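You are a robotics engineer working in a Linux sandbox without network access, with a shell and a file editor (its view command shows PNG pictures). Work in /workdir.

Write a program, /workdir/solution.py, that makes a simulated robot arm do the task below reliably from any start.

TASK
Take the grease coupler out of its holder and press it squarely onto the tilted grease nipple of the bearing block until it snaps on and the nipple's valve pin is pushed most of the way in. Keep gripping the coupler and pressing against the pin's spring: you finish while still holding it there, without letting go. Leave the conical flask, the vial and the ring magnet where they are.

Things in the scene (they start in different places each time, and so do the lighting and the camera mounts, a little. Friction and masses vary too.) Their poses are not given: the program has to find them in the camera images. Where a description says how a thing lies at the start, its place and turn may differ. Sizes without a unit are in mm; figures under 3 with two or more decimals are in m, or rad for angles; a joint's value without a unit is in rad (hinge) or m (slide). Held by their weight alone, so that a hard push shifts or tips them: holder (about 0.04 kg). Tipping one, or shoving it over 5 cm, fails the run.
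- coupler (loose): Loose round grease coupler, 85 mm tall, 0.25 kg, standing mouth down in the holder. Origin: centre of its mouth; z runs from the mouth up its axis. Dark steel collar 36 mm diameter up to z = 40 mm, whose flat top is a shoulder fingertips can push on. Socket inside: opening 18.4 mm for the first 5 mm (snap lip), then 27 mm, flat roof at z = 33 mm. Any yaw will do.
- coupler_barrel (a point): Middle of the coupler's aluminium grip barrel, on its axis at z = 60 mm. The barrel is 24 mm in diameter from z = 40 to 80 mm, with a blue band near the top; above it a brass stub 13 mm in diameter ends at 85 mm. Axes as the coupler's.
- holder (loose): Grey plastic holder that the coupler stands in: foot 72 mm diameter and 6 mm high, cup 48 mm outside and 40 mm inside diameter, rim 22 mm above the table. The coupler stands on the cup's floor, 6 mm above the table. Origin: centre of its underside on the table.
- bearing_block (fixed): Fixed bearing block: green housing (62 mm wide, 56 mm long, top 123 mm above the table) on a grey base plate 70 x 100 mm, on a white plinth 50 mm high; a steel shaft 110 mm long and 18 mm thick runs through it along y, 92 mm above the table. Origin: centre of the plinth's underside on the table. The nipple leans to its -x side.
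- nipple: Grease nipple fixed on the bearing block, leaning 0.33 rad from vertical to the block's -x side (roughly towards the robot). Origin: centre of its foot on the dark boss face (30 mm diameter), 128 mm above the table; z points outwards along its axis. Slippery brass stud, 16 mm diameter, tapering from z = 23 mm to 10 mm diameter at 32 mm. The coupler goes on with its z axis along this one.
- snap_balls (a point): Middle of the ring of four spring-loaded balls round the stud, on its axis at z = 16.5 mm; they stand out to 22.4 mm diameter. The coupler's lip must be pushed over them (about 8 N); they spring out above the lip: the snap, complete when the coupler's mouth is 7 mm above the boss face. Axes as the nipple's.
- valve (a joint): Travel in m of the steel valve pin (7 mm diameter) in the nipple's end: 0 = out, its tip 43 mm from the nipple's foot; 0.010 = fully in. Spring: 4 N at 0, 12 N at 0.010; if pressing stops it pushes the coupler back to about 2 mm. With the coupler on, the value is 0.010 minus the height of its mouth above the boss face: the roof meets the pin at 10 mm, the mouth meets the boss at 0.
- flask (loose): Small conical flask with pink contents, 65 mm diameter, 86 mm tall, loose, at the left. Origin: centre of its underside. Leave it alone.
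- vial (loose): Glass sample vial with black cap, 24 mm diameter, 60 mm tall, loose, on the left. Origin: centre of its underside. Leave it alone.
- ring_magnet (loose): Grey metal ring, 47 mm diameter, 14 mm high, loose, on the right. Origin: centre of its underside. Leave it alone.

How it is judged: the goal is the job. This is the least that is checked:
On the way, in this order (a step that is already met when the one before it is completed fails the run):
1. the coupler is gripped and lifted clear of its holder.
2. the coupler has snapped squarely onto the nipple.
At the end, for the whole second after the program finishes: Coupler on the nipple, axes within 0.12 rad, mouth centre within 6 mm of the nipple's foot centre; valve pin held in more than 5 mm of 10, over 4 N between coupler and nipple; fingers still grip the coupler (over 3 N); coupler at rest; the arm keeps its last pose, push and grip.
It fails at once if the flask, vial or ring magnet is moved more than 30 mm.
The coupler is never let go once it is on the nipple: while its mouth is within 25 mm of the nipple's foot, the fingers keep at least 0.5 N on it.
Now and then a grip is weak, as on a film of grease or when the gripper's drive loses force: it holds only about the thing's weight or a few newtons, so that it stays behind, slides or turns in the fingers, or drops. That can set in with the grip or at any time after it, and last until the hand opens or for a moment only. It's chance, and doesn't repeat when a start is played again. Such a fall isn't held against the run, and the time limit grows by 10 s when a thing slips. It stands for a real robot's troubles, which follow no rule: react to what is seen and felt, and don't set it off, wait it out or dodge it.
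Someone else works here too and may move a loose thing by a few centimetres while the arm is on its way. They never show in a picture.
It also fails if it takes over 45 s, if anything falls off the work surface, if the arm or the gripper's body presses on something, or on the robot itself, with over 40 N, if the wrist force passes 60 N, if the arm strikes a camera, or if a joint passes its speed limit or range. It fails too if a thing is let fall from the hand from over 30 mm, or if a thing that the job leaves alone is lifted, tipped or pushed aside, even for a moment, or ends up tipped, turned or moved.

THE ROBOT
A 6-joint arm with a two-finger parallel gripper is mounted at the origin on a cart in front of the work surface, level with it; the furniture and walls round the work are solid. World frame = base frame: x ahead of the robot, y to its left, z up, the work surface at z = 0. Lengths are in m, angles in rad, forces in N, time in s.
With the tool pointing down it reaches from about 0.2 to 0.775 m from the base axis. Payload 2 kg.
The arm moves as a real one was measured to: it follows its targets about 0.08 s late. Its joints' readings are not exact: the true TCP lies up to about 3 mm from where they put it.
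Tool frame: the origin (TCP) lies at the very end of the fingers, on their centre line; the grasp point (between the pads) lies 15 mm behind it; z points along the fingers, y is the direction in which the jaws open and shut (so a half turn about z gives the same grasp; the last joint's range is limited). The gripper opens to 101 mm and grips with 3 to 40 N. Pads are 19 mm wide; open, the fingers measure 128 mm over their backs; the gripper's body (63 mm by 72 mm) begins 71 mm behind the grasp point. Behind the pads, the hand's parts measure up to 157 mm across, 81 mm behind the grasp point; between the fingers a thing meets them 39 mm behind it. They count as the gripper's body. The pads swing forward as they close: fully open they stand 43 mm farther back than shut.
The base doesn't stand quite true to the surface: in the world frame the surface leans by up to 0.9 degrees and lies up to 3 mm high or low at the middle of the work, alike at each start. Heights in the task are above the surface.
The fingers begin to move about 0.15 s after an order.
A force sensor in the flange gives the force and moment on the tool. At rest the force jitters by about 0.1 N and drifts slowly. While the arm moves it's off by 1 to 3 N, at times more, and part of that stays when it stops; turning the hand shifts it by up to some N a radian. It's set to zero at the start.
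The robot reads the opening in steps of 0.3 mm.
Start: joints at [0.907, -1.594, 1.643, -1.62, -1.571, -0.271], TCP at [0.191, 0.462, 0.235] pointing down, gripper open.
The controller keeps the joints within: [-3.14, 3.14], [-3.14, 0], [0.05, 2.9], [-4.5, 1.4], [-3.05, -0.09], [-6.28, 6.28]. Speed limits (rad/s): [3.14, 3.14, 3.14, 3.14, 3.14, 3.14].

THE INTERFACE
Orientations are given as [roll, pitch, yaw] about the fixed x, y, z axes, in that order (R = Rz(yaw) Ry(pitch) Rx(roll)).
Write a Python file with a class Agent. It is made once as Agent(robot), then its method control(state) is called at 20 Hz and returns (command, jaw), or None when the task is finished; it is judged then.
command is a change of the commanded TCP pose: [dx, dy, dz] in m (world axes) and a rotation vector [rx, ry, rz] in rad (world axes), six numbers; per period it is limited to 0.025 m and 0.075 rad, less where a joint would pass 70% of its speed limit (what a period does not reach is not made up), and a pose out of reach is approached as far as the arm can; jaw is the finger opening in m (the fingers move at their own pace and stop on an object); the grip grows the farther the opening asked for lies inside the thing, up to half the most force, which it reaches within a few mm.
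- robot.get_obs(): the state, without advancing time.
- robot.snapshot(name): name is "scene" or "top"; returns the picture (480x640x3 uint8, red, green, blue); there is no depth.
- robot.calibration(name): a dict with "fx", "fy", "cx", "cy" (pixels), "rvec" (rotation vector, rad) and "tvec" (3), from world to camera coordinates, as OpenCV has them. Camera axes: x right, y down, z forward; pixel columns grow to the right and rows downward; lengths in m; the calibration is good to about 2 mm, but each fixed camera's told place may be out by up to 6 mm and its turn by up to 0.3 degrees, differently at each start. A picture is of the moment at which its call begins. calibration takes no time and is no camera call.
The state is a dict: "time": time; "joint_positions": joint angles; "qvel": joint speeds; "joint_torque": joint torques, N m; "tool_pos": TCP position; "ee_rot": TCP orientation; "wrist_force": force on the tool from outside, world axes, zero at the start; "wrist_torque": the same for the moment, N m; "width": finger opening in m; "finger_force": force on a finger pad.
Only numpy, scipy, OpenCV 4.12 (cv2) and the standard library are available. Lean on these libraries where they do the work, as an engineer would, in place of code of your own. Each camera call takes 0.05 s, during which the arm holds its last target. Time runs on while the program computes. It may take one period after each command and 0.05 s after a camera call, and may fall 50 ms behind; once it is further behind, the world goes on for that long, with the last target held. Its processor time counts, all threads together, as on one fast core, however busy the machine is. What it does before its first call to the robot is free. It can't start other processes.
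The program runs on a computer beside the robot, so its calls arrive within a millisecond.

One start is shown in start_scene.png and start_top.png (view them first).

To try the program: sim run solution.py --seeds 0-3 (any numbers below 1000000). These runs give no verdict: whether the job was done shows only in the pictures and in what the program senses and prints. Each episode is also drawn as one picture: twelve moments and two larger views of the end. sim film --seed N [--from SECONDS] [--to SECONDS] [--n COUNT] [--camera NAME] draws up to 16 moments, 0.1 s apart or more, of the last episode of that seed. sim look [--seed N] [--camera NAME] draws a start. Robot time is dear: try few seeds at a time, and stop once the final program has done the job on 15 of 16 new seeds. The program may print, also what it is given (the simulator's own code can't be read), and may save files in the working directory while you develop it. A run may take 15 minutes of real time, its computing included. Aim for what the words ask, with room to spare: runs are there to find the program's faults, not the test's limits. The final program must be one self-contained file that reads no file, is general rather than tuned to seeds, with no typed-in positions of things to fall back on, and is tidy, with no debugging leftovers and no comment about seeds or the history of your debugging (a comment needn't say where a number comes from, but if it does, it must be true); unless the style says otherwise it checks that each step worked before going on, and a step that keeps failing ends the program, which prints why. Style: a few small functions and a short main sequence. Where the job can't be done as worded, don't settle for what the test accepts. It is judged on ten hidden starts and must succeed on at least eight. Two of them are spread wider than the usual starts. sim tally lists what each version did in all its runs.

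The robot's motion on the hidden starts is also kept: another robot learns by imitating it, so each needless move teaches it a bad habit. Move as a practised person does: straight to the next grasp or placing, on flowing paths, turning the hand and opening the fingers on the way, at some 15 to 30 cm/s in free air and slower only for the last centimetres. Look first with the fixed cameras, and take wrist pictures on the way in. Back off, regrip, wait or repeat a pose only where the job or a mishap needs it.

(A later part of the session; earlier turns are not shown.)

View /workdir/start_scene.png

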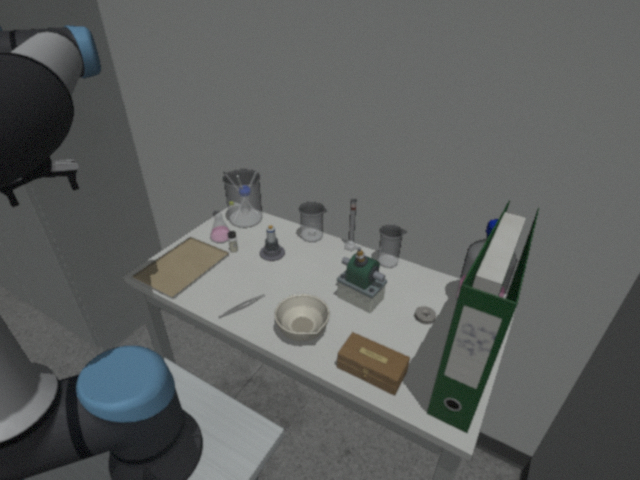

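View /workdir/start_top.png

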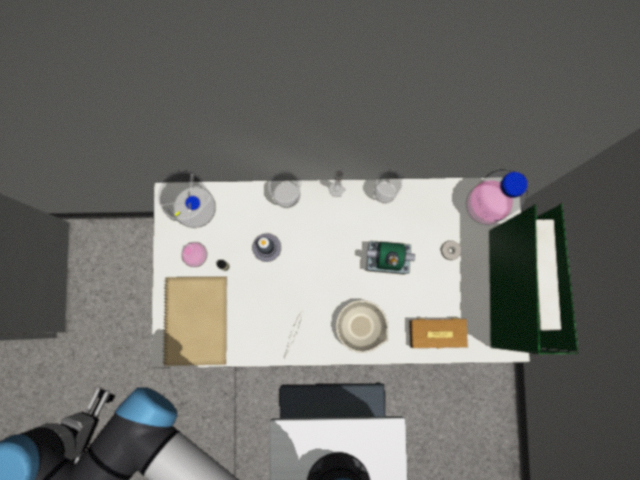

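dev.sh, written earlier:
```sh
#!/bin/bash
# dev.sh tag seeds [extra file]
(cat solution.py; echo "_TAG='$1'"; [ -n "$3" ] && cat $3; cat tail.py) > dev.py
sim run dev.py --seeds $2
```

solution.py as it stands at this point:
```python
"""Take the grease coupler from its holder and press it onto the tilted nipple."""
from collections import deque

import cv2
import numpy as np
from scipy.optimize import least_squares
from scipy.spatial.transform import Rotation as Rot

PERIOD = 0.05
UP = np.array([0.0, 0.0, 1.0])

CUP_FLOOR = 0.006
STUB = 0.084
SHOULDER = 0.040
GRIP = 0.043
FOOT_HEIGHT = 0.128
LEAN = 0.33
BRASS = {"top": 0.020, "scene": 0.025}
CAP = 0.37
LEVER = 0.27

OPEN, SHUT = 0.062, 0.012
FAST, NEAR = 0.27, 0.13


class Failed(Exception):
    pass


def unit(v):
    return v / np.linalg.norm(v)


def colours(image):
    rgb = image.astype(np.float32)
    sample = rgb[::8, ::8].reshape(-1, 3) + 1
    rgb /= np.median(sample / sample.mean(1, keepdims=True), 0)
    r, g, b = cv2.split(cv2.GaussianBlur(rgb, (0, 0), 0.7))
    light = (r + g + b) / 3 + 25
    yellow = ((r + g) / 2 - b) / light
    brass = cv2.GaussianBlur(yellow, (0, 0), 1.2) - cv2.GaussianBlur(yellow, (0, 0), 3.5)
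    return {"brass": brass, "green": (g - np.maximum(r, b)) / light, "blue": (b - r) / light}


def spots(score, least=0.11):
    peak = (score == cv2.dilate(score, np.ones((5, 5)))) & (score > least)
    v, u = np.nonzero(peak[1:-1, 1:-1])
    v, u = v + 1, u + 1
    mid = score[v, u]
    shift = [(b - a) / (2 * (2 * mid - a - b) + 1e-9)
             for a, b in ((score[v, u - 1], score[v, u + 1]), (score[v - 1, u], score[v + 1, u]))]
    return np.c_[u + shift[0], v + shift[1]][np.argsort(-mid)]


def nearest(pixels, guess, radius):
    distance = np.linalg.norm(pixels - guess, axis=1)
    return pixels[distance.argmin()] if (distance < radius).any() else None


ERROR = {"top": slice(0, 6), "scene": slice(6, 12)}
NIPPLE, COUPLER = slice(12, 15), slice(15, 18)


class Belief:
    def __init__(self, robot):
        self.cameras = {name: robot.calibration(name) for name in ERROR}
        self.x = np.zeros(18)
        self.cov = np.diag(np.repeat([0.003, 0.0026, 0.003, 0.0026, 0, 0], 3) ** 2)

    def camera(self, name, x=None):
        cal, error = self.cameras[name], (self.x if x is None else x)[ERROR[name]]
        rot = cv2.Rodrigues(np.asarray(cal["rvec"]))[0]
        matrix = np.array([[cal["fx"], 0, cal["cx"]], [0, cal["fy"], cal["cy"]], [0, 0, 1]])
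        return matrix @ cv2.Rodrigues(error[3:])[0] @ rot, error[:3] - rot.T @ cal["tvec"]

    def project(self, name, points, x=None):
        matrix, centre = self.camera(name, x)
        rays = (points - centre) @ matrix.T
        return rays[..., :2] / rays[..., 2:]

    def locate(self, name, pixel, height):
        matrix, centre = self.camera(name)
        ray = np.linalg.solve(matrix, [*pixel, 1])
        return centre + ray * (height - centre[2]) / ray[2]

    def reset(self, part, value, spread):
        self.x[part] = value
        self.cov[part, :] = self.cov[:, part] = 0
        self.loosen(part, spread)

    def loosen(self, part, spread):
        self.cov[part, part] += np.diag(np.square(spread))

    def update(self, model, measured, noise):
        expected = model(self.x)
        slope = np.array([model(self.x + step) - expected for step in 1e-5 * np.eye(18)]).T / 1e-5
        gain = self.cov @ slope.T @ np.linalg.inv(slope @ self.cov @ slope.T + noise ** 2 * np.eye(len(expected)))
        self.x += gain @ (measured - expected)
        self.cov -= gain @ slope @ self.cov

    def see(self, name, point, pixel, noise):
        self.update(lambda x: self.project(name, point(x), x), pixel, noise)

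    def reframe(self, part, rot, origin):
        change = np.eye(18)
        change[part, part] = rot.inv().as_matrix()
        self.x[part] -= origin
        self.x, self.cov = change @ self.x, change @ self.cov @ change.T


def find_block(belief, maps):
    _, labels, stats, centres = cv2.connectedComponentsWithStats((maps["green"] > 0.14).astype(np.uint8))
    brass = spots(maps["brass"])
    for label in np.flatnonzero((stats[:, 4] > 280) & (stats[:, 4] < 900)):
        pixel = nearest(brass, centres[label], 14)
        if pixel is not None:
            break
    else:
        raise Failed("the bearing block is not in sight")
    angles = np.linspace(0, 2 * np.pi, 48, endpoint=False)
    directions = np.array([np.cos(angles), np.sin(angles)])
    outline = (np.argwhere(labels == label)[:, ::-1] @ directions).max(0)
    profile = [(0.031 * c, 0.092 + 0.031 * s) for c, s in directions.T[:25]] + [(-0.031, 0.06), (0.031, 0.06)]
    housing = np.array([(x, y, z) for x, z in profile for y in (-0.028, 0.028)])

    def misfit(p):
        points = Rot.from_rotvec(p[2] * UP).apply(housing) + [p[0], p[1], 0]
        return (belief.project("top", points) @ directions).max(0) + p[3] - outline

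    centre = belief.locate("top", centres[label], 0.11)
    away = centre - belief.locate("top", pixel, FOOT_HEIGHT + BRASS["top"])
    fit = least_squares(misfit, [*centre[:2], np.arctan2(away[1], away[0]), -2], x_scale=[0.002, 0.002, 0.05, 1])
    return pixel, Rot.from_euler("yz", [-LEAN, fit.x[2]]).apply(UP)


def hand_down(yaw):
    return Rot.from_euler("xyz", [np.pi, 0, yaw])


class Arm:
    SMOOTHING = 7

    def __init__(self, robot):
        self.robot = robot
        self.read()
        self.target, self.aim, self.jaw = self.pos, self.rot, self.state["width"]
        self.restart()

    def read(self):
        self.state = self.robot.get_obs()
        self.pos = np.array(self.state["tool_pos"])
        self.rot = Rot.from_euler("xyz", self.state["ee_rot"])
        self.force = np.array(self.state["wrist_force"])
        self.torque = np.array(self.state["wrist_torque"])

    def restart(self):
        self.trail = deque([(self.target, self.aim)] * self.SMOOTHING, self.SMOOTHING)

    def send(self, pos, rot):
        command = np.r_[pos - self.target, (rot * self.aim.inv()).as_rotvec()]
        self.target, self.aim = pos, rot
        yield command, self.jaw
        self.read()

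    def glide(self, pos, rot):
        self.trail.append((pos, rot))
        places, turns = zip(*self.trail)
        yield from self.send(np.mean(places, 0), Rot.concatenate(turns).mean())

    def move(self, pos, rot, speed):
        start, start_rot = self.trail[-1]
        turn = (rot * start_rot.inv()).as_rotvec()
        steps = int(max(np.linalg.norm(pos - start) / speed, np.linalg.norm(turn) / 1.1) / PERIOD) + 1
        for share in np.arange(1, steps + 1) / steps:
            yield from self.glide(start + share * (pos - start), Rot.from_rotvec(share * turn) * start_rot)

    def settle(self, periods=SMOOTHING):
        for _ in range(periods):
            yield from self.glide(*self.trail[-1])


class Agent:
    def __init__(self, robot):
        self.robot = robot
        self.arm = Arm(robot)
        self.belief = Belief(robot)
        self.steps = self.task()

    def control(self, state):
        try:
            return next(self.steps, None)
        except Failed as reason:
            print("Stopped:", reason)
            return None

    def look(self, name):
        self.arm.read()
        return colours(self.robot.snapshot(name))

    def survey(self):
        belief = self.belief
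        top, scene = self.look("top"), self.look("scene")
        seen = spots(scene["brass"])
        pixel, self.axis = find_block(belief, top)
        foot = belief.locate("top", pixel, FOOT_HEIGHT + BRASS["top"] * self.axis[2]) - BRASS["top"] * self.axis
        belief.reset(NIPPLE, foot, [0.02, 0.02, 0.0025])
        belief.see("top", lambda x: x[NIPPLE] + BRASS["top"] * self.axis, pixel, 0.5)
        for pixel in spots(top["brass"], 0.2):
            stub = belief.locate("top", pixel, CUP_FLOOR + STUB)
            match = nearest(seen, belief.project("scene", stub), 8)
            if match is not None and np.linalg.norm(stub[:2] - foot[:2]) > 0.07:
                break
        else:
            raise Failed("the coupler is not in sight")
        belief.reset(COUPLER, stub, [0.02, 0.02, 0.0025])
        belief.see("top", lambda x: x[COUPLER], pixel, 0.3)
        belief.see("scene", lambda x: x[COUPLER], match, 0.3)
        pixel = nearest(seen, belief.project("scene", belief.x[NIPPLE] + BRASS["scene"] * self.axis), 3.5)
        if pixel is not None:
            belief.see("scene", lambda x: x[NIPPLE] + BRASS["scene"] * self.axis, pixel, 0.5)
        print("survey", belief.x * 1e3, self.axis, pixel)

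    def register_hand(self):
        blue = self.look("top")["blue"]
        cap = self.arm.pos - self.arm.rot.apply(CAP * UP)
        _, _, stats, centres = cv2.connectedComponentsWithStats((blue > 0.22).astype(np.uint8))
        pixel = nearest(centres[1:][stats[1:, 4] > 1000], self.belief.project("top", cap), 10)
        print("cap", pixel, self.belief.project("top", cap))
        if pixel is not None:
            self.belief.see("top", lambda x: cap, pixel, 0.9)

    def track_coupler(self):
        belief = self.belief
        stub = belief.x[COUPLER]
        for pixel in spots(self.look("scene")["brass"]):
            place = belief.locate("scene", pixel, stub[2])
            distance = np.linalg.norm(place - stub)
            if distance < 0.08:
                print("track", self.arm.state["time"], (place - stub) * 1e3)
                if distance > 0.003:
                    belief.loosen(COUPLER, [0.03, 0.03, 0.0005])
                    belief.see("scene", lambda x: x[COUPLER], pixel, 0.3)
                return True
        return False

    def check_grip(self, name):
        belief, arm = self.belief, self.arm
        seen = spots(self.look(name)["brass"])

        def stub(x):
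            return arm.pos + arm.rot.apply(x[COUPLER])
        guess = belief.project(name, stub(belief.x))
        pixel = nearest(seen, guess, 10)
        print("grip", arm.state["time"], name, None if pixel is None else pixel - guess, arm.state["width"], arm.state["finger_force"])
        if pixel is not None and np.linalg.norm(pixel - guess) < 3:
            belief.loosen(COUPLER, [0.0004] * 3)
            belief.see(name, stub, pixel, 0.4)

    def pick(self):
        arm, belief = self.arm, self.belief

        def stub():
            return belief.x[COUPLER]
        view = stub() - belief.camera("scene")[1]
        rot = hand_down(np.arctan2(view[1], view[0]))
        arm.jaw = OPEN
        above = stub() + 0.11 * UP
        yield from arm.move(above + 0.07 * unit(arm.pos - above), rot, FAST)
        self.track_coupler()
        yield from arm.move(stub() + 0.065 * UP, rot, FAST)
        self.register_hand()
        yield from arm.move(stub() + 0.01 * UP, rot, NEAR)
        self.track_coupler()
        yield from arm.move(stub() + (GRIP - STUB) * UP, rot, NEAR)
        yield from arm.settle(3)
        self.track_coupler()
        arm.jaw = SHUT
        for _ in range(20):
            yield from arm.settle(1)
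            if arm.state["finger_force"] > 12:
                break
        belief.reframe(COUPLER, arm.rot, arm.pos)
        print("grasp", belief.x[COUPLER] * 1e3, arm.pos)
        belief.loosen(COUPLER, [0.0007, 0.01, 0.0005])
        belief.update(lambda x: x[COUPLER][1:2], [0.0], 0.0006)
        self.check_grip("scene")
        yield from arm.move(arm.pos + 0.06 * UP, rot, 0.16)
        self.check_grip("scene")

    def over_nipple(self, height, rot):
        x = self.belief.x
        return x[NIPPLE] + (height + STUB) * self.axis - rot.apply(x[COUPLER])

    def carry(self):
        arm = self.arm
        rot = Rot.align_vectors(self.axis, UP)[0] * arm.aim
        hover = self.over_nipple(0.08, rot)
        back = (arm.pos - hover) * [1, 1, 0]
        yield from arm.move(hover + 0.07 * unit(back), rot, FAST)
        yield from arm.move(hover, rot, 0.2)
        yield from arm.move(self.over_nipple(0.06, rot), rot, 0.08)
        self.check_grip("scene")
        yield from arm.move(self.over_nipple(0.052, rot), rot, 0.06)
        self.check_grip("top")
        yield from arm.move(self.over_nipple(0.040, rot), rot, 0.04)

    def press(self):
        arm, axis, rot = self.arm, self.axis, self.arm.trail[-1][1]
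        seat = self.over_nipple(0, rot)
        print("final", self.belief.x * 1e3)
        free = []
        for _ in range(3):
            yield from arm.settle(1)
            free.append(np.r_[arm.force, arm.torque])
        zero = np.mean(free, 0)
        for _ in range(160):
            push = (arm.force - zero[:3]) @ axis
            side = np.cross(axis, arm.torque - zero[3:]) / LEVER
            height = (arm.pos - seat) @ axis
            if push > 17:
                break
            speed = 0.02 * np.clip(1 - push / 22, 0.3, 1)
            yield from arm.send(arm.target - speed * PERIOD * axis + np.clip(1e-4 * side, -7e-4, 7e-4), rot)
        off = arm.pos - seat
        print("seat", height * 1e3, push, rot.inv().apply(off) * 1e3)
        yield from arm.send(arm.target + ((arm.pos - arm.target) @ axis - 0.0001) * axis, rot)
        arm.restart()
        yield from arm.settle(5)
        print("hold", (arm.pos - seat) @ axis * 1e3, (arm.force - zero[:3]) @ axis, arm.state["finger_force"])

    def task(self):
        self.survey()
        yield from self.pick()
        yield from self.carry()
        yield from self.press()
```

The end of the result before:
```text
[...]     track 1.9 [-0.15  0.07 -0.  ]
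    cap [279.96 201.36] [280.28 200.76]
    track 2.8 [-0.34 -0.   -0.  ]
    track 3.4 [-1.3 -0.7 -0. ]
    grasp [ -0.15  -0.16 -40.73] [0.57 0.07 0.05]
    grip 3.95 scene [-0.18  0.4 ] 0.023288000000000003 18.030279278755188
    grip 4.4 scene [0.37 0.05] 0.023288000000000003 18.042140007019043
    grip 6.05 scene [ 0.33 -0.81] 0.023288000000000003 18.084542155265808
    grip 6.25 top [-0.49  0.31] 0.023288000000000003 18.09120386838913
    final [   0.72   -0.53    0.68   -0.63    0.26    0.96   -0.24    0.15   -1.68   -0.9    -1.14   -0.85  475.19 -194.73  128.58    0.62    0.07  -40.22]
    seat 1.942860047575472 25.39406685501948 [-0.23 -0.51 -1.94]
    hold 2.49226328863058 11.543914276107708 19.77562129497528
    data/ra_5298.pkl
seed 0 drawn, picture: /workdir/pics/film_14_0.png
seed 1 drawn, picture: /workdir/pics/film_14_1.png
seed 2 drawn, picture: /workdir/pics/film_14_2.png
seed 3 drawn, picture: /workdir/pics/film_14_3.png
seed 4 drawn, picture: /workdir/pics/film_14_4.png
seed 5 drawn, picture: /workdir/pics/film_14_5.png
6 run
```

```bash
cd /workdir; cat > an.py <<'E'
import pickle,glob,sys,numpy as np,cv2
from scipy.spatial.transform import Rotation as Rot
np.set_printoptions(precision=2,suppress=True,linewidth=200)
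fs=sys.argv[1:]
W,H=1500,260
img=np.full((H*len(fs),W,3),255,np.uint8)
for k,f in enumerate(fs):
    d=pickle.load(open(f,'rb'));S=[s for s,c in d['log']]+[o for n,o,i in d['pics']];S.sort(key=lambda s:s['time'])
    S=[s for i,s in enumerate(S) if i==0 or s['time']>S[i-1]['time']+1e-6]
    t=np.array([s['time'] for s in S]);P=np.array([s['tool_pos'] for s in S]);F=np.array([s['wrist_force'] for s in S]);ff=np.array([s['finger_force'] for s in S]);w=np.array([s['width'] for s in S])
    v=np.r_[0,np.linalg.norm(np.diff(P,axis=0),axis=1)/np.diff(t)]
    T=max(13,t[-1]);y0=H*k+H-30
    for s in range(int(T)+1): cv2.line(img,(int(s/T*W),H*k),(int(s/T*W),y0),(220,220,220));cv2.putText(img,str(s),(int(s/T*W),y0+14),0,.4,(0,0,0))
    for y in(0,70,140,210): cv2.line(img,(0,y0-y),(W,y0-y),(220,220,220))
    for y,c in((v*700,(255,0,0)),(P[:,2]*700,(0,150,0)),(F[:,2]*7,(0,0,255)),(ff*7,(200,0,200)),(w*700,(0,160,200))):
        cv2.polylines(img,[np.c_[t/T*W,y0-y].astype(np.int32)],0,c,1,cv2.LINE_AA)
    cv2.putText(img,f,(5,H*k+12),0,.4,(0,0,0))
    g=np.argmax(ff>12);ax=d['axis']
    print(f,'grasp',P[g]*1e3,'end',P[-1]*1e3,'end-.043ax',(P[-1]-.043*ax)*1e3,'ff',ff[-1])
cv2.imwrite('x.png',img)
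E
python3 an.py data/ra_{5407,5053,5233,5199,5429,5298}.pkl
```

View /workdir/x.png

```text
data/ra_5407.pkl grasp [ 559.27 -196.33   50.59] end [560.41  59.45 167.22] end-.043ax [573.08  53.66 126.54] ff 19.66852694749832
data/ra_5053.pkl grasp [484.39  48.77  49.18] end [ 481.61 -207.92  173.2 ] end-.043ax [ 494.83 -203.51  132.52] ff 19.698603451251984
data/ra_5233.pkl grasp [ 481.34 -195.65   50.59] end [581.63 190.33 165.1 ] end-.043ax [594.78 185.72 124.42] ff 23.84267311426811
data/ra_5199.pkl grasp [596.04  58.48  48.84] end [ 552.15 -201.44  170.96] end-.043ax [ 566.06 -200.52  130.28] ff 19.756172597408295
data/ra_5429.pkl grasp [ 508.63 -151.3    50.15] end [564.05  57.26 165.59] end-.043ax [577.1   52.37 124.91] ff 24.50523616047576
data/ra_5298.pkl grasp [570.42  72.16  48.72] end [ 459.55 -191.88  172.05] end-.043ax [ 473.23 -194.51  131.37] ff 19.776039719581604
```

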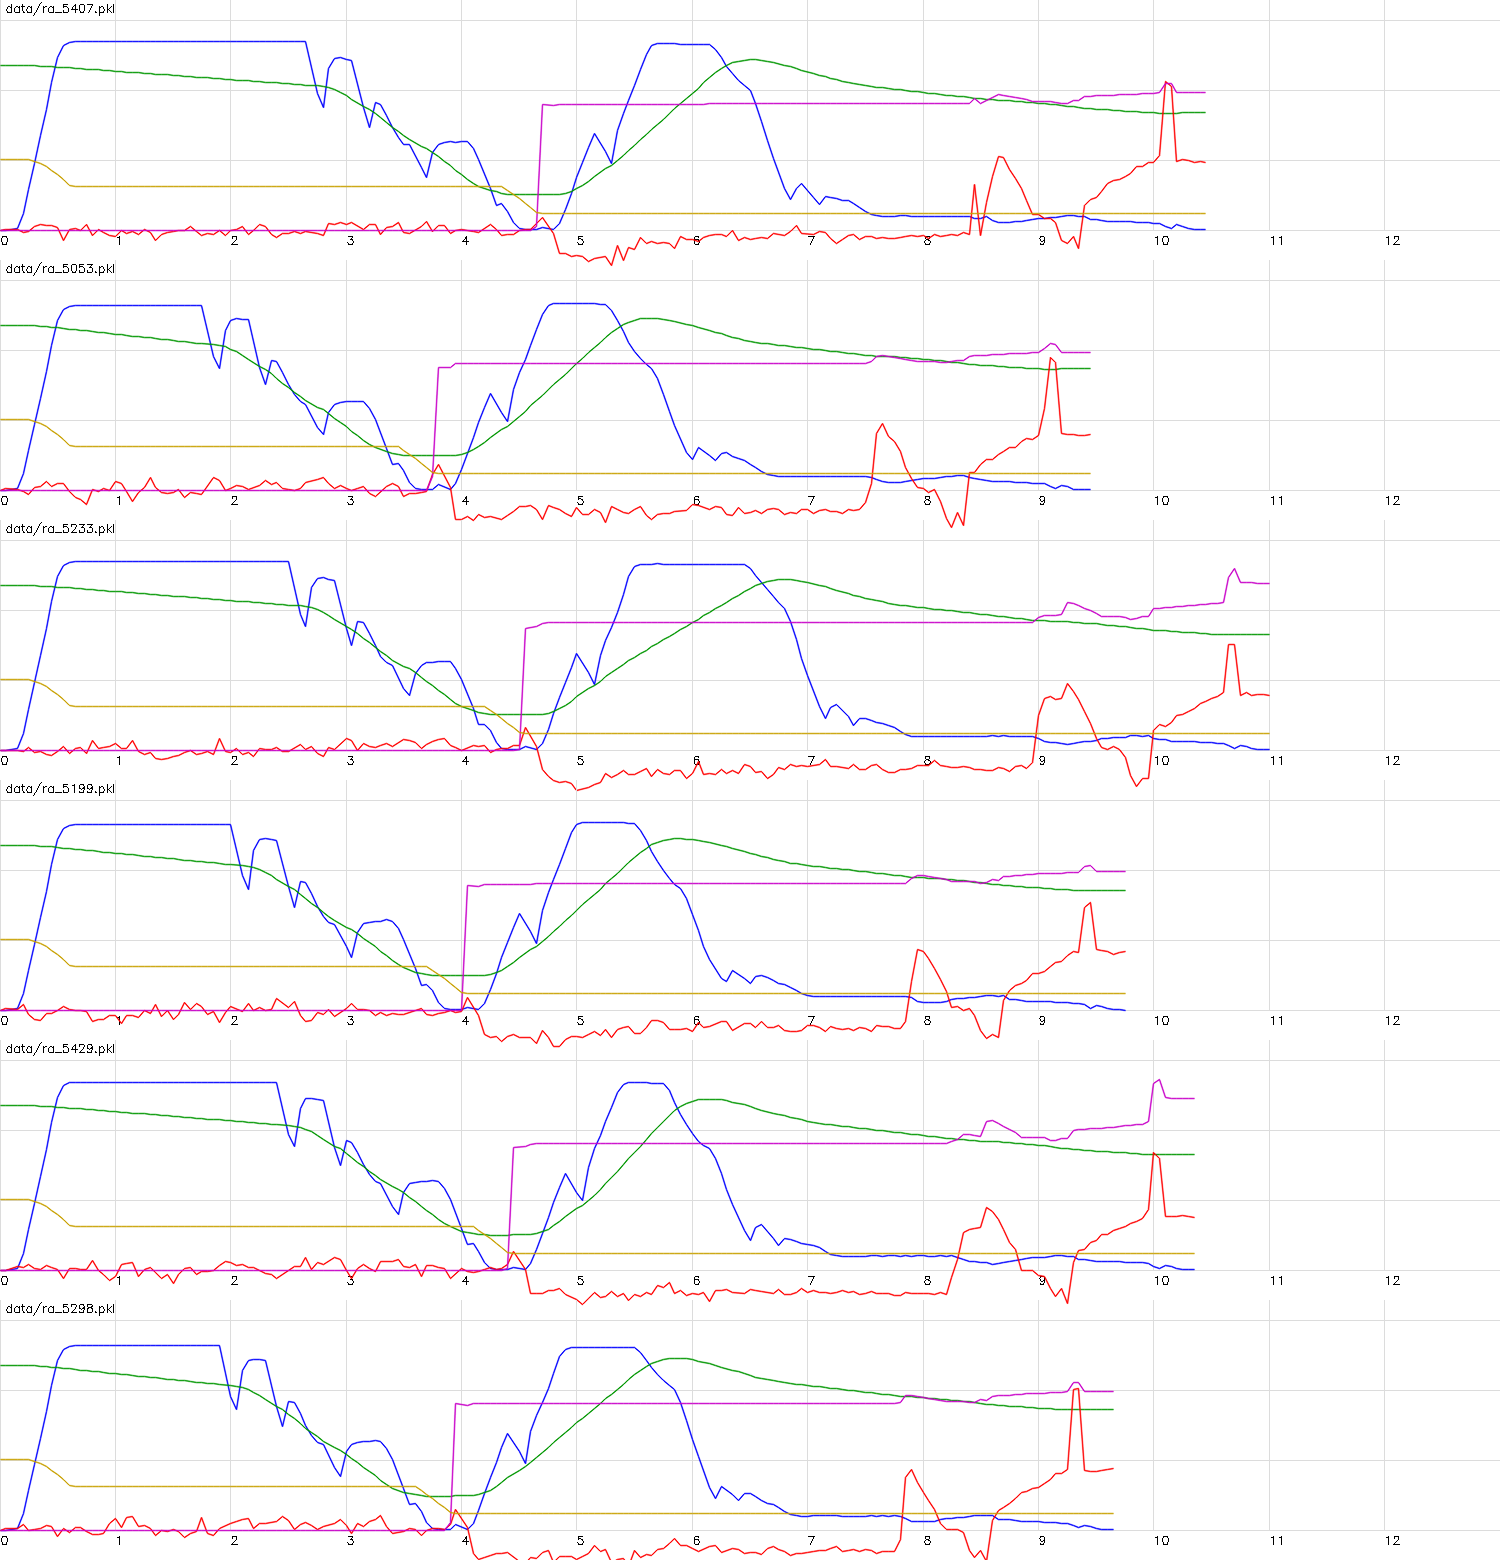

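```bash
cd /workdir; cat > rp.py <<'E'
import pickle,sys,numpy as np,cv2,io,contextlib
import solution as S
from scipy.spatial.transform import Rotation as Rot
np.set_printoptions(precision=2,suppress=True,linewidth=200)
class Mock:
    def __init__(s,d): s.d=d;s.i=0;s.o=None
    def get_obs(s): return s.o or s.d['pics'][s.i][1]
    def calibration(s,n): return s.d['cal'][n]
    def snapshot(s,n):
        p=s.d['pics'][s.i];assert p[0]==n;s.i+=1;return p[2]
C=[]
for f in sys.argv[1:]:
    d=pickle.load(open(f,'rb'));m=Mock(d);a=S.Agent(m);b=a.belief;end=d['log'][-1][0];R=Rot.from_euler('xyz',end['ee_rot'])
    def err(): return R.inv().apply(end['tool_pos']-a.over_nipple(0,R))*1e3
    out=[]
    with contextlib.redirect_stdout(io.StringIO()):
        a.survey();a.track_coupler();a.register_hand();a.track_coupler();a.track_coupler();a.arm.read()
        b.reframe(S.COUPLER,a.arm.rot,a.arm.pos);b.loosen(S.COUPLER,[.0007,.01,.0005]);b.update(lambda x:x[S.COUPLER][1:2],[0.],.0006);out.append(err())
        a.check_grip('scene');a.check_grip('scene');out.append(err());x0=b.x.copy()
        a.check_grip('scene');out.append(err());a.check_grip('top');out.append(err())
    print(f,*out)
    for n,o,im in d['pics'][-6:]:
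        P=o['tool_pos']+Rot.from_euler('xyz',o['ee_rot']).apply(x0[S.COUPLER]);g=b.project(n,P,x0);p=S.nearest(S.spots(S.colours(im)['brass']),g,8)
        print('    ',n,round(o['time'],2),None if p is None else p-g,end='')
        if n=='scene':
            u,v=g.astype(int);cr=cv2.resize((255*(im[v-16:v+34,u-20:u+20]/255)**.6).astype(np.uint8),None,fx=7,fy=7,interpolation=cv2.INTER_CUBIC);cv2.circle(cr,tuple(((g-[u-20,v-16]+.5)*7).astype(int).tolist()),2,(255,0,0),-1);C.append(cr)
    print()
C=np.array(C).reshape(-1,4,*C[0].shape)
cv2.imwrite('x.png',np.hstack([np.vstack(c) for c in C])[...,::-1])
E
python3 rp.py data/ra_{5407,5053,5233,5199,5429,5298}.pkl
```

View /workdir/x.png

```text
data/ra_5407.pkl [-2.38 -0.9  -0.48] [-2.83  0.37  0.27] [-2.08  0.34 -1.26] [-2.08  0.34 -1.26]
     scene 4.7 [-0.01  0.17]     scene 5.15 [0.1 0.1]     scene 6.7 [-0.08 -1.56]     top 6.95 None     scene 10.4 [-0.13 -1.38]     top 10.45 None
data/ra_5053.pkl [ 1.5  -0.11 -4.2 ] [ 1.06 -0.54 -3.49] [ 0.64 -0.29 -3.39] [ 0.74 -0.38 -3.24]
     scene 3.8 [-0.01  0.07]     scene 4.25 [-0.03  0.2 ]     scene 5.85 [0.31 0.29]     top 6.05 [0.01 0.09]     scene 9.4 [ 0.16 -0.06]     top 9.45 [0.02 0.32]
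data/ra_5233.pkl [0.63 0.34 2.7 ] [0.15 0.64 3.39] [0.3  0.3  1.87] [0.3  0.3  1.87]
     scene 4.55 [-0.02  0.03]     scene 5.0 [0.   0.21]     scene 7.0 [-0.44 -0.97]     top 7.25 None     scene 10.95 [-0.71 -1.68]     top 11.0 None
data/ra_5199.pkl [-3.91 -1.6  -3.06] [-3.68 -1.12 -3.14] [-0.97 -1.01 -3.16] [-1.19 -0.5  -3.44]
     scene 4.05 [0.08 0.09]     scene 4.5 [-0.01 -0.14]     scene 6.15 [-0.14 -1.59]     top 6.35 [-0.   -1.34]     scene 9.7 [-0.09 -1.63]     top 9.75 [ 0.01 -1.07]
data/ra_5429.pkl [ 0.81 -1.92  2.5 ] [ 0.4  -1.15  3.17] [ 0.44 -1.58  2.13] [ 0.44 -1.58  2.13]
     scene 4.45 [-0.01  0.11]     scene 4.9 [0.06 0.12]     scene 6.35 [-0.52 -0.7 ]     top 6.6 None     scene 10.3 [-0.67 -1.27]     top 10.35 None
data/ra_5298.pkl [-0.65 -0.64 -2.61] [-0.91 -0.56 -2.13] [-0.17 -0.07 -2.45] [-0.2  -0.55 -2.49]
     scene 3.95 [-0.22  0.18]     scene 4.4 [0.19 0.03]     scene 6.05 [ 0.33 -0.81]     top 6.25 [-0.48 -0.06]     scene 9.6 [ 0.27 -0.71]     top 9.65 [-0.56 -0.14]
```

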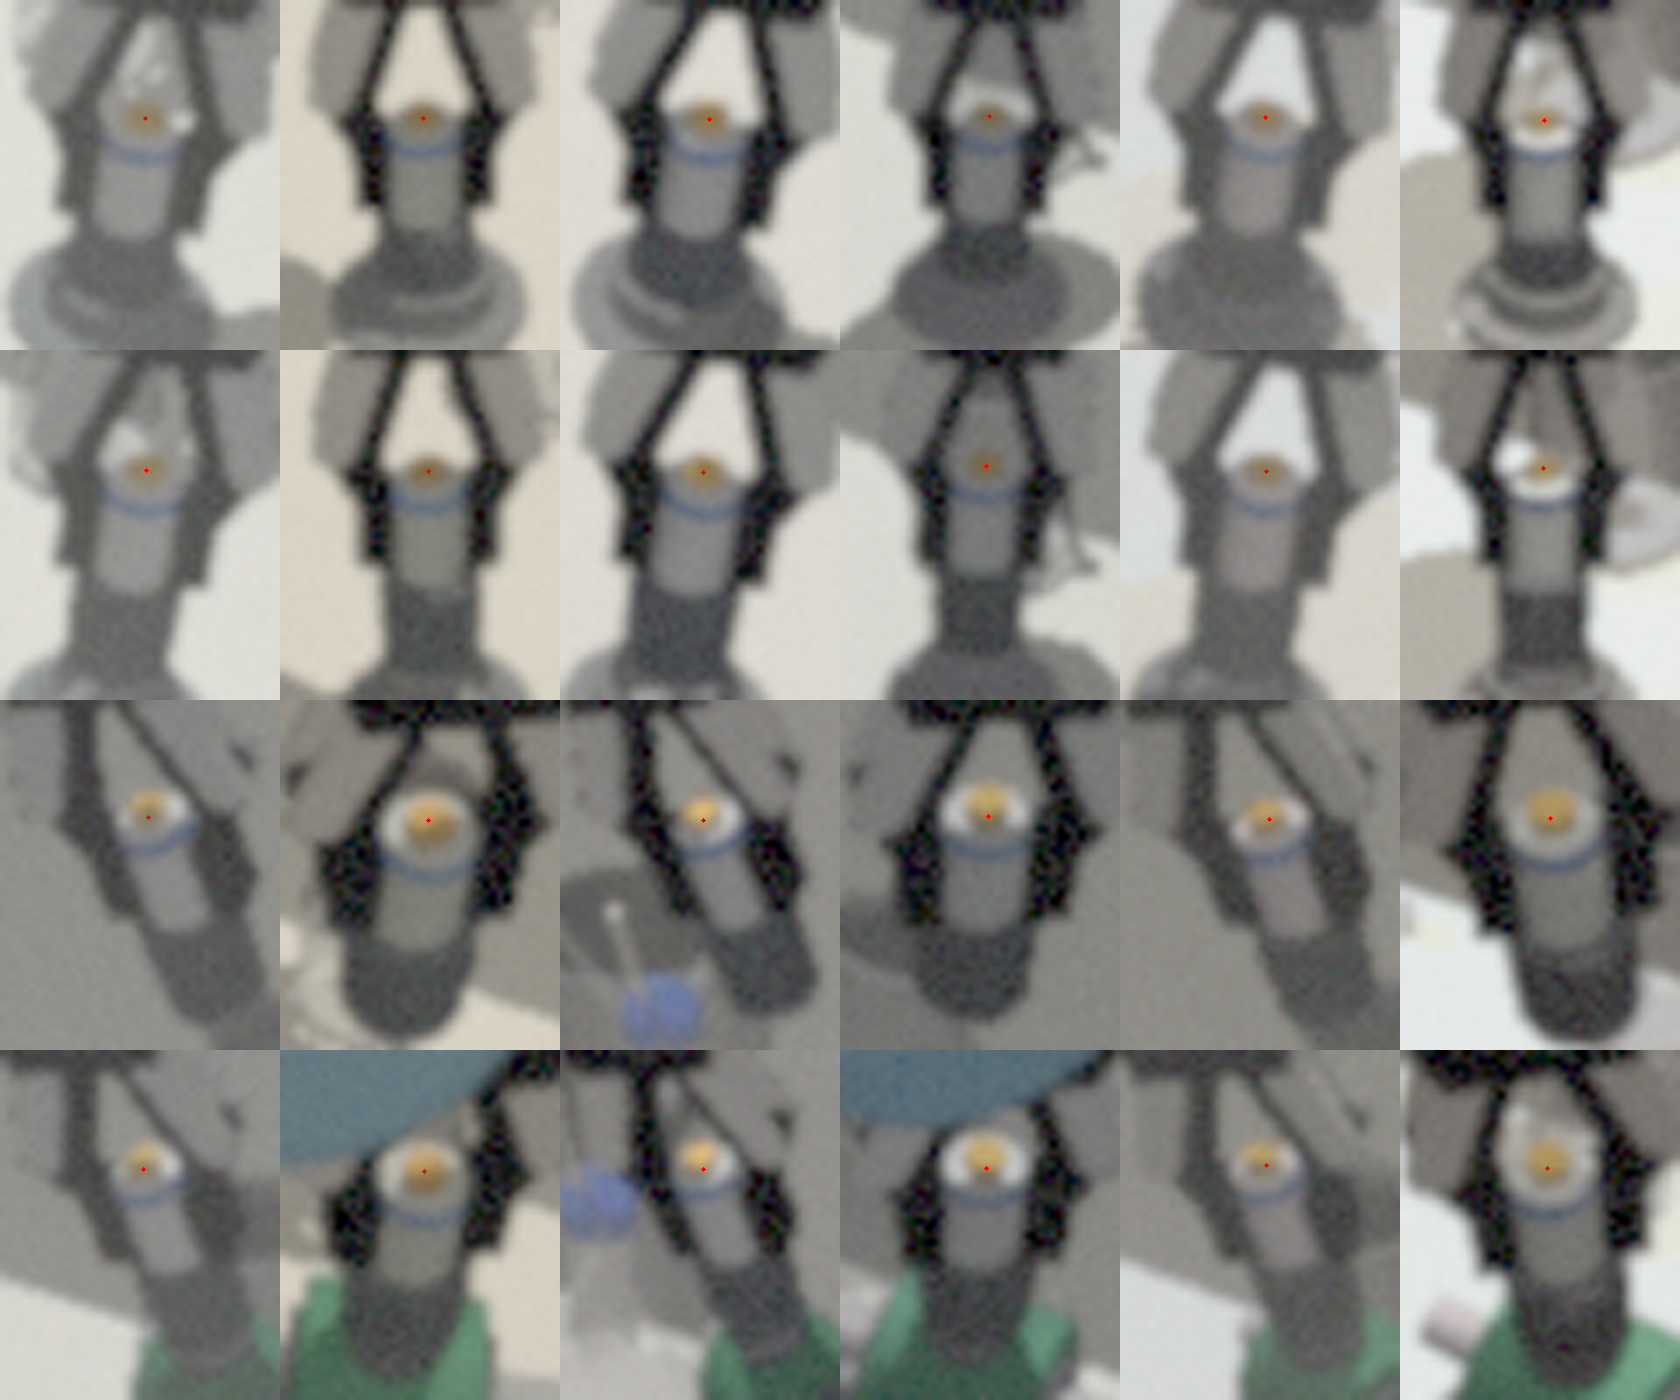

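```bash
cd /workdir; sed -i 's/^GRIP = 0.043/GRIP = 0.044/; s/        hover = self.over_nipple(0.08, rot)/        self.belief.loosen(COUPLER, [0.0015, 0.001, 0.001])\n&/' solution.py; ./dev.sh b 6-15 | grep -v -e survey -e final -e drawn
```

```text
seed 6: ran (11.6 s)
  peaks (forces smoothed over 0.04 s; joint_speed as a share of its limit): {'wrist_N': 22.25, 'joint_speed': 0.22}
  printed:
    track 2.5 [0.34 0.12 0.  ]
    cap [418.88 202.31] [420.39 203.62]
    track 3.4 [ 0.15  0.13 -0.  ]
    track 4.0 [-0.52 -0.14 -0.  ]
    grasp [ -0.09  -0.07 -39.82] [ 0.55 -0.15  0.05]
    grip 4.55 scene [0.21 0.31] 0.023288000000000003 17.615395188331604
    grip 5.0 scene [0.08 0.23] 0.023288000000000003 17.978370487689972
    grip 6.65 scene [-0.44 -0.32] 0.023288000000000003 18.015519976615906
    grip 6.85 top None 0.023288000000000003 18.015449345111847
    seat 1.4850667862616758 24.395186611104236 [-0.26 -0.23 -1.49]
    hold 2.133152078874127 10.969771889482766 19.736781120300293
    data/rb_5188.pkl
seed 7: ran (10.75 s)
  peaks (forces smoothed over 0.04 s; joint_speed as a share of its limit): {'wrist_N': 21.02, 'joint_speed': 0.2}
  printed:
    track 1.7 [-0.29 -0.23  0.  ]
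    cap [220.38 194.6 ] [220.62 192.43]
    track 2.6 [-2.59 -1.82  0.  ]
    track 3.2 [-0.41 -0.46  0.  ]
    grasp [ -0.1   -0.02 -39.83] [0.58 0.15 0.05]
    grip 3.75 scene [0.16 0.11] 0.023288000000000003 17.866567075252533
    grip 4.2 scene [ 0.09 -0.39] 0.023288000000000003 17.978103160858154
    grip 5.95 scene [ 0.27 -0.65] 0.023288000000000003 18.023834824562073
    grip 6.15 top [-0.03 -0.97] 0.023288000000000003 18.03218811750412
    seat 3.081919057558101 21.516107445892022 [-1.53 -0.46 -3.08]
    hold 3.5831211926661055 11.106334362061286 19.714635908603668
    data/rb_5165.pkl
seed 8: ran (12.1 s)
  peaks (forces smoothed over 0.04 s; joint_speed as a share of its limit): {'wrist_N': 21.51, 'joint_speed': 0.24}
  printed:
    track 2.75 [0.54 0.09 0.  ]
    cap [484.35 217.66] [483.36 219.07]
    track 3.65 [-1.42 -0.69  0.  ]
    track 4.25 [-1.43 -0.56  0.  ]
    grasp [ -0.13  -0.17 -39.7 ] [ 0.52 -0.24  0.05]
    grip 4.8 scene [-0.32  0.42] 0.023288000000000003 17.923779487609863
    grip 5.25 scene [-0.07  0.42] 0.023288000000000003 17.896530032157898
    grip 7.15 scene [-0.44 -0.91] 0.023288000000000003 17.881254851818085
    grip 7.4 top [ 0.02 -0.02] 0.023288000000000003 17.89146602153778
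    seat 1.9915561503898154 23.19294519717076 [-0.4  -0.29 -1.99]
    hold 2.539675271559954 11.257058768553522 19.55164074897766
    data/rb_5327.pkl
seed 9: ran (10.35 s)
  peaks (forces smoothed over 0.04 s; joint_speed as a share of its limit): {'wrist_N': 16.94, 'joint_speed': 0.2}
  printed:
    track 1.7 [-0.06  0.31  0.  ]
    cap [285.16 242.97] [288.31 244.81]
    track 2.6 [-0.19  0.19  0.  ]
    track 3.2 [-0.5   0.02  0.  ]
    grasp [ -0.09  -0.18 -39.8 ] [0.49 0.07 0.05]
    grip 3.75 scene [-0.03  0.17] 0.023288000000000003 17.550355195999146
    grip 4.2 scene [0.03 0.39] 0.023288000000000003 18.059890866279602
    grip 5.45 scene [ 0.29 -0.68] 0.023288000000000003 18.110757172107697
    grip 5.65 top [-0.44 -0.93] 0.023288000000000003 18.109823763370514
    seat 2.101042105819226 18.11646779757849 [ 0.76 -0.35 -2.1 ]
    hold 2.617192252988533 11.468207051840016 19.685010015964508
    data/rb_5330.pkl
seed 10: ran (12.25 s)
  peaks (forces smoothed over 0.04 s; joint_speed as a share of its limit): {'wrist_N': 23.08, 'joint_speed': 0.22}
  printed:
    track 2.95 [ 0.36 -0.11 -0.  ]
    cap [484.49 162.91] [481.25 161.87]
    track 3.85 [ 0.32 -0.25 -0.  ]
    track 4.45 [-0.53 -0.88 -0.  ]
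    grasp [ -0.13  -0.21 -39.62] [ 0.62 -0.25  0.05]
    grip 5.0 scene [-2.58 -0.54] 0.023288000000000003 18.286432027816772
    grip 5.45 scene [-0.48 -0.07] 0.023288000000000003 17.922830879688263
    grip 7.2 scene [-1.14 -0.53] 0.023288000000000003 17.92395919561386
    grip 7.45 top None 0.023288000000000003 17.932202517986298
    seat 0.31431861714269627 25.214822214424128 [-0.24  0.05 -0.31]
    hold 0.9068363073438406 11.284262725842815 19.636221528053284
    data/rb_5225.pkl
seed 11: ran (11.35 s)
  peaks (forces smoothed over 0.04 s; joint_speed as a share of its limit): {'wrist_N': 21.11, 'joint_speed': 0.24}
  printed:
    track 2.2 [ 0.29 -0.01  0.  ]
    cap [402.82 276.76] [404.71 271.71]
    track 3.1 [ 0.32  0.01 -0.  ]
    track 3.7 [ 0.18  0.01 -0.  ]
    grasp [ -0.09  -0.14 -39.82] [ 0.46 -0.12  0.05]
    grip 4.25 scene [1.25 0.12] 0.023288000000000003 17.33109176158905
    grip 4.7 scene [0.21 0.5 ] 0.023288000000000003 17.982680797576904
    grip 6.35 scene [-0.04 -0.67] 0.023288000000000003 18.023788332939148
    grip 6.55 top None 0.023288000000000003 18.020668923854828
    seat 0.16094872361144066 24.386068905670026 [ 0.53  0.27 -0.16]
    hold 0.7260965330856141 11.638059782314295 19.737885296344757
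    data/rb_5416.pkl
seed 12: ran (11.1 s)
  peaks (forces smoothed over 0.04 s; joint_speed as a share of its limit): {'wrist_N': 25.2, 'joint_speed': 0.23}
  printed:
    track 2.1 [0.12 0.03 0.  ]
    cap [298.99 167.39] [299.73 167.32]
    track 3.0 [-0.59 -0.56  0.  ]
    track 3.6 [-0.89 -0.6   0.  ]
    grasp [ -0.14  -0.18 -39.71] [0.62 0.04 0.05]
    grip 4.15 scene [-0.23  0.15] 0.023288000000000003 18.24167311191559
    grip 4.6 scene [0.01 0.18] 0.023288000000000003 18.04619997739792
    grip 6.2 scene [0.12 0.17] 0.023288000000000003 18.09963494539261
    grip 6.4 top [-0.19 -0.18] 0.023288000000000003 18.10104936361313
    seat 2.6251269122742302 27.784472971580858 [-0.32 -0.67 -2.63]
    hold 3.1205624447534714 11.30834803023759 19.70967471599579
    data/rb_5301.pkl
seed 13: ran (11.1 s)
  peaks (forces smoothed over 0.04 s; joint_speed as a share of its limit): {'wrist_N': 17.5, 'joint_speed': 0.19}
  printed:
    track 1.65 [-0.05 -0.01 -0.  ]
    cap [195.39 179.1 ] [197.36 180.18]
    track 2.55 [-1.69 -1.27 -0.  ]
    track 3.15 [-2.08 -1.59 -0.  ]
    grasp [ -0.11  -0.07 -39.79] [0.6  0.2  0.05]
    grip 3.7 scene [0.11 0.53] 0.023288000000000003 18.499862551689148
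    grip 4.15 scene [-0.13  0.09] 0.023288000000000003 18.06598037481308
    grip 6.2 scene [ 0.5  -0.13] 0.023288000000000003 18.099851310253143
    grip 6.4 top [-0.5  -1.21] 0.023288000000000003 18.107088804244995
    seat 2.2804378227603155 20.245466561963454 [ 0.78 -0.79 -2.28]
    hold 2.8560312697452335 11.227588486702572 19.820798635482788
    data/rb_5140.pkl
seed 14: ran (11.4 s)
  peaks (forces smoothed over 0.04 s; joint_speed as a share of its limit): {'wrist_N': 18.86, 'joint_speed': 0.22}
  printed:
    track 1.8 [ 0.01  0.15 -0.  ]
    cap [189.2  160.74] [194.21 159.38]
    track 2.7 [-1.82 -1.24  0.  ]
    track 3.3 [-1.69 -1.27  0.  ]
    grasp [ -0.12  -0.1  -39.73] [0.65 0.2  0.05]
    grip 3.85 scene [-0.51  0.49] 0.023288000000000003 18.42089295387268
    grip 4.3 scene [0.07 8.12] 0.023288000000000003 5.243022590875626
    grip 6.15 scene None 0.011928000000000001 0.0
    grip 6.35 top None 0.011928000000000001 0.0
    seat -11.695795556572191 20.044290638006746 [ 0.04 -0.02 11.7 ]
    hold -11.314507524376133 10.72534849225979 5.083813103847206
    data/rb_5410.pkl
seed 15: ran (12.65 s)
  peaks (forces smoothed over 0.04 s; joint_speed as a share of its limit): {'wrist_N': 21.45, 'joint_speed': 0.22}
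  printed:
    track 2.95 [ 0.29 -0.01 -0.  ]
    cap [482.08 139.1 ] [482.46 140.16]
    track 3.85 [-0.91 -0.49  0.  ]
    track 4.45 [-1.87 -0.55  0.  ]
    grasp [ -0.1   -0.19 -39.71] [ 0.64 -0.23  0.05]
    grip 5.0 scene [-0.15  0.3 ] 0.023288000000000003 18.367795944213867
    grip 5.45 scene [-0.06  0.57] 0.023288000000000003 18.020128905773163
    grip 7.5 scene [ 0.35 -2.18] 0.023288000000000003 18.041351437568665
    grip 7.75 top None 0.023288000000000003 18.046603202819824
    seat -1.2567268408964556 23.6679156409194 [ 2.31 -0.12  1.26]
    hold -0.7673435767849304 11.265173613732081 19.698084890842438
    data/rb_5261.pkl
10 run
```

```bash
cd /workdir; cat > lg.py <<'E'
import pickle,sys,numpy as np
np.set_printoptions(precision=2,suppress=True,linewidth=200)
d=pickle.load(open(sys.argv[1],'rb'))
for s,c in d['log']:
    if float(sys.argv[2])<=s['time']<=float(sys.argv[3]): print(f"{s['time']:.2f}",s['tool_pos']*1e3,s['wrist_force'],s['wrist_torque'],f"w={s['width']*1e3:.1f} ff={s['finger_force']:.2f}")
E
python3 lg.py data/rb_5410.pkl 3.6 5; sim film --seed 14 --from 3.7 --to 5.2 --n 12; python3 rp.py data/rb_{5225,5261,5165,5140}.pkl
```

View /workdir/x.png

```text
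3.60 [648.1  204.41  50.54] [-0.52  0.45  0.04] [-0.01 -0.01 -0.01] w=50.6 ff=0.00
3.65 [648.14 204.41  50.45] [-0.35  0.64 -0.01] [-0.01  0.01 -0.03] w=44.3 ff=0.00
3.70 [648.18 204.43  50.48] [-0.44  0.43 -0.21] [ 0.01 -0.01 -0.01] w=38.1 ff=0.00
3.75 [648.2  204.42  50.5 ] [-0.28  0.32  0.  ] [ 0.02 -0.02 -0.02] w=31.5 ff=0.00
3.80 [648.25 204.38  50.53] [ 1.55 -1.26  1.42] [-0.46 -0.4  -0.01] w=25.3 ff=0.55
3.85 [648.39 204.42  50.79] [-0.44  0.69  2.37] [-0.03  0.02  0.01] w=23.3 ff=18.42
3.95 [648.32 204.42  50.81] [-0.06  0.51 -0.11] [-0.1  -0.16  0.01] w=23.3 ff=18.18
4.00 [648.09 204.38  51.19] [-0.54  0.83 -2.03] [0.01 0.04 0.01] w=23.3 ff=17.87
4.05 [648.   204.38  52.66] [ 0.17  0.22 -1.39] [-0.04 -0.04 -0.01] w=23.6 ff=7.09
4.10 [648.02 204.38  55.34] [-0.14  0.88 -1.66] [-0.04 -0.03  0.01] w=23.6 ff=5.93
4.15 [648.03 204.4   59.09] [-0.77  0.3  -1.53] [-0.01  0.02 -0.01] w=23.6 ff=5.26
4.20 [648.05 204.41  63.93] [-0.53  0.59 -1.72] [0.03 0.03 0.  ] w=23.6 ff=4.57
4.25 [648.07 204.43  69.84] [-1.09  1.12 -1.5 ] [ 0.05  0.03 -0.01] w=23.6 ff=5.30
4.30 [648.13 204.44  76.77] [-0.29  0.48 -1.63] [ 0.07  0.04 -0.  ] w=23.3 ff=5.24
4.40 [648.59 204.42  88.06] [ 0.05  1.35 -1.72] [-0.01 -0.1  -0.02] w=13.1 ff=0.02
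4.45 [647.52 203.48  92.47] [ 0.89  1.66 -1.8 ] [ 0.08 -0.08 -0.  ] w=11.9 ff=0.00
4.50 [646.06 201.36  98.81] [0.45 1.85 0.29] [ 0.1  -0.09 -0.01] w=11.9 ff=0.00
4.55 [643.74 197.9  105.69] [ 1.03  1.94 -0.61] [ 0.09 -0.09 -0.02] w=11.9 ff=0.00
4.60 [640.44 193.03 112.48] [0.37 1.61 0.51] [ 0.08 -0.07 -0.01] w=11.9 ff=0.00
4.65 [636.06 186.75 119.01] [ 1.01  1.53 -0.77] [ 0.1  -0.05 -0.  ] w=11.9 ff=0.00
4.70 [630.7  179.06 125.29] [ 0.28  1.18 -0.91] [ 0.07 -0.05  0.02] w=11.9 ff=0.00
4.75 [624.4  170.07 131.36] [0.89 0.81 0.27] [ 0.01  0.04 -0.02] w=11.9 ff=0.00
4.80 [617.64 160.46 137.32] [-0.9   2.21 -0.41] [-0.03  0.07 -0.01] w=11.9 ff=0.00
4.85 [610.77 150.69 143.26] [-0.15  1.06 -0.12] [-0.05  0.14 -0.03] w=11.9 ff=0.00
4.90 [603.89 140.91 149.19] [-0.94  1.16 -0.31] [-0.06  0.15 -0.01] w=11.9 ff=0.00
4.95 [597.02 131.13 155.1 ] [-0.07  0.97 -1.09] [-0.07  0.17 -0.01] w=11.9 ff=0.00
5.00 [590.14 121.35 161.  ] [-0.96  0.3  -0.74] [-0.07  0.18 -0.01] w=11.9 ff=0.00
picture: /workdir/pics/part_0_14.png
data/rb_5225.pkl [-0.33  5.74  0.47] [-0.01  1.31  0.41] [-0.71  0.26 -0.89] [-0.71  0.26 -0.89]
     scene 5.0 [-0.23 -0.02]     scene 5.45 [-0.24 -0.03]     scene 7.2 [-1.14 -0.53]     top 7.45 None     scene 10.85 [-1.11 -0.35]     top 10.9 None
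data/rb_5261.pkl [-0.14 -0.22  2.15] [-0.54 -0.25  2.93] [ 1.13 -0.07  0.84] [ 1.13 -0.07  0.84]
     scene 5.0 [-0.03 -0.08]     scene 5.45 [-0.04  0.33]     scene 7.5 [ 0.35 -2.18]     top 7.75 None     scene 11.25 [-0.07 -1.54]     top 11.3 None
data/rb_5165.pkl [-3.94 -1.95 -4.46] [-3.78 -1.57 -4.55] [-2.75 -1.12 -4.46] [-1.6 -0.6 -3.4]
     scene 3.75 [-0.    0.21]     scene 4.2 [ 0.04 -0.24]     scene 5.95 [ 0.27 -0.65]     top 6.15 [-0.11 -1.53]     scene 9.35 [ 0.17 -0.58]     top 9.4 [-0.09 -1.64]
data/rb_5140.pkl [-0.63 -1.93 -5.23] [-0.94 -1.93 -4.58] [-1.02 -1.37 -4.56] [ 0.69 -0.85 -2.8 ]
     scene 3.7 [0.09 0.24]     scene 4.15 [-0.07  0.06]     scene 6.2 [ 0.5  -0.13]     top 6.4 [-0.22 -1.37]     scene 9.7 [0.67 0.03]     top 9.75 [-0.43 -1.55]
```

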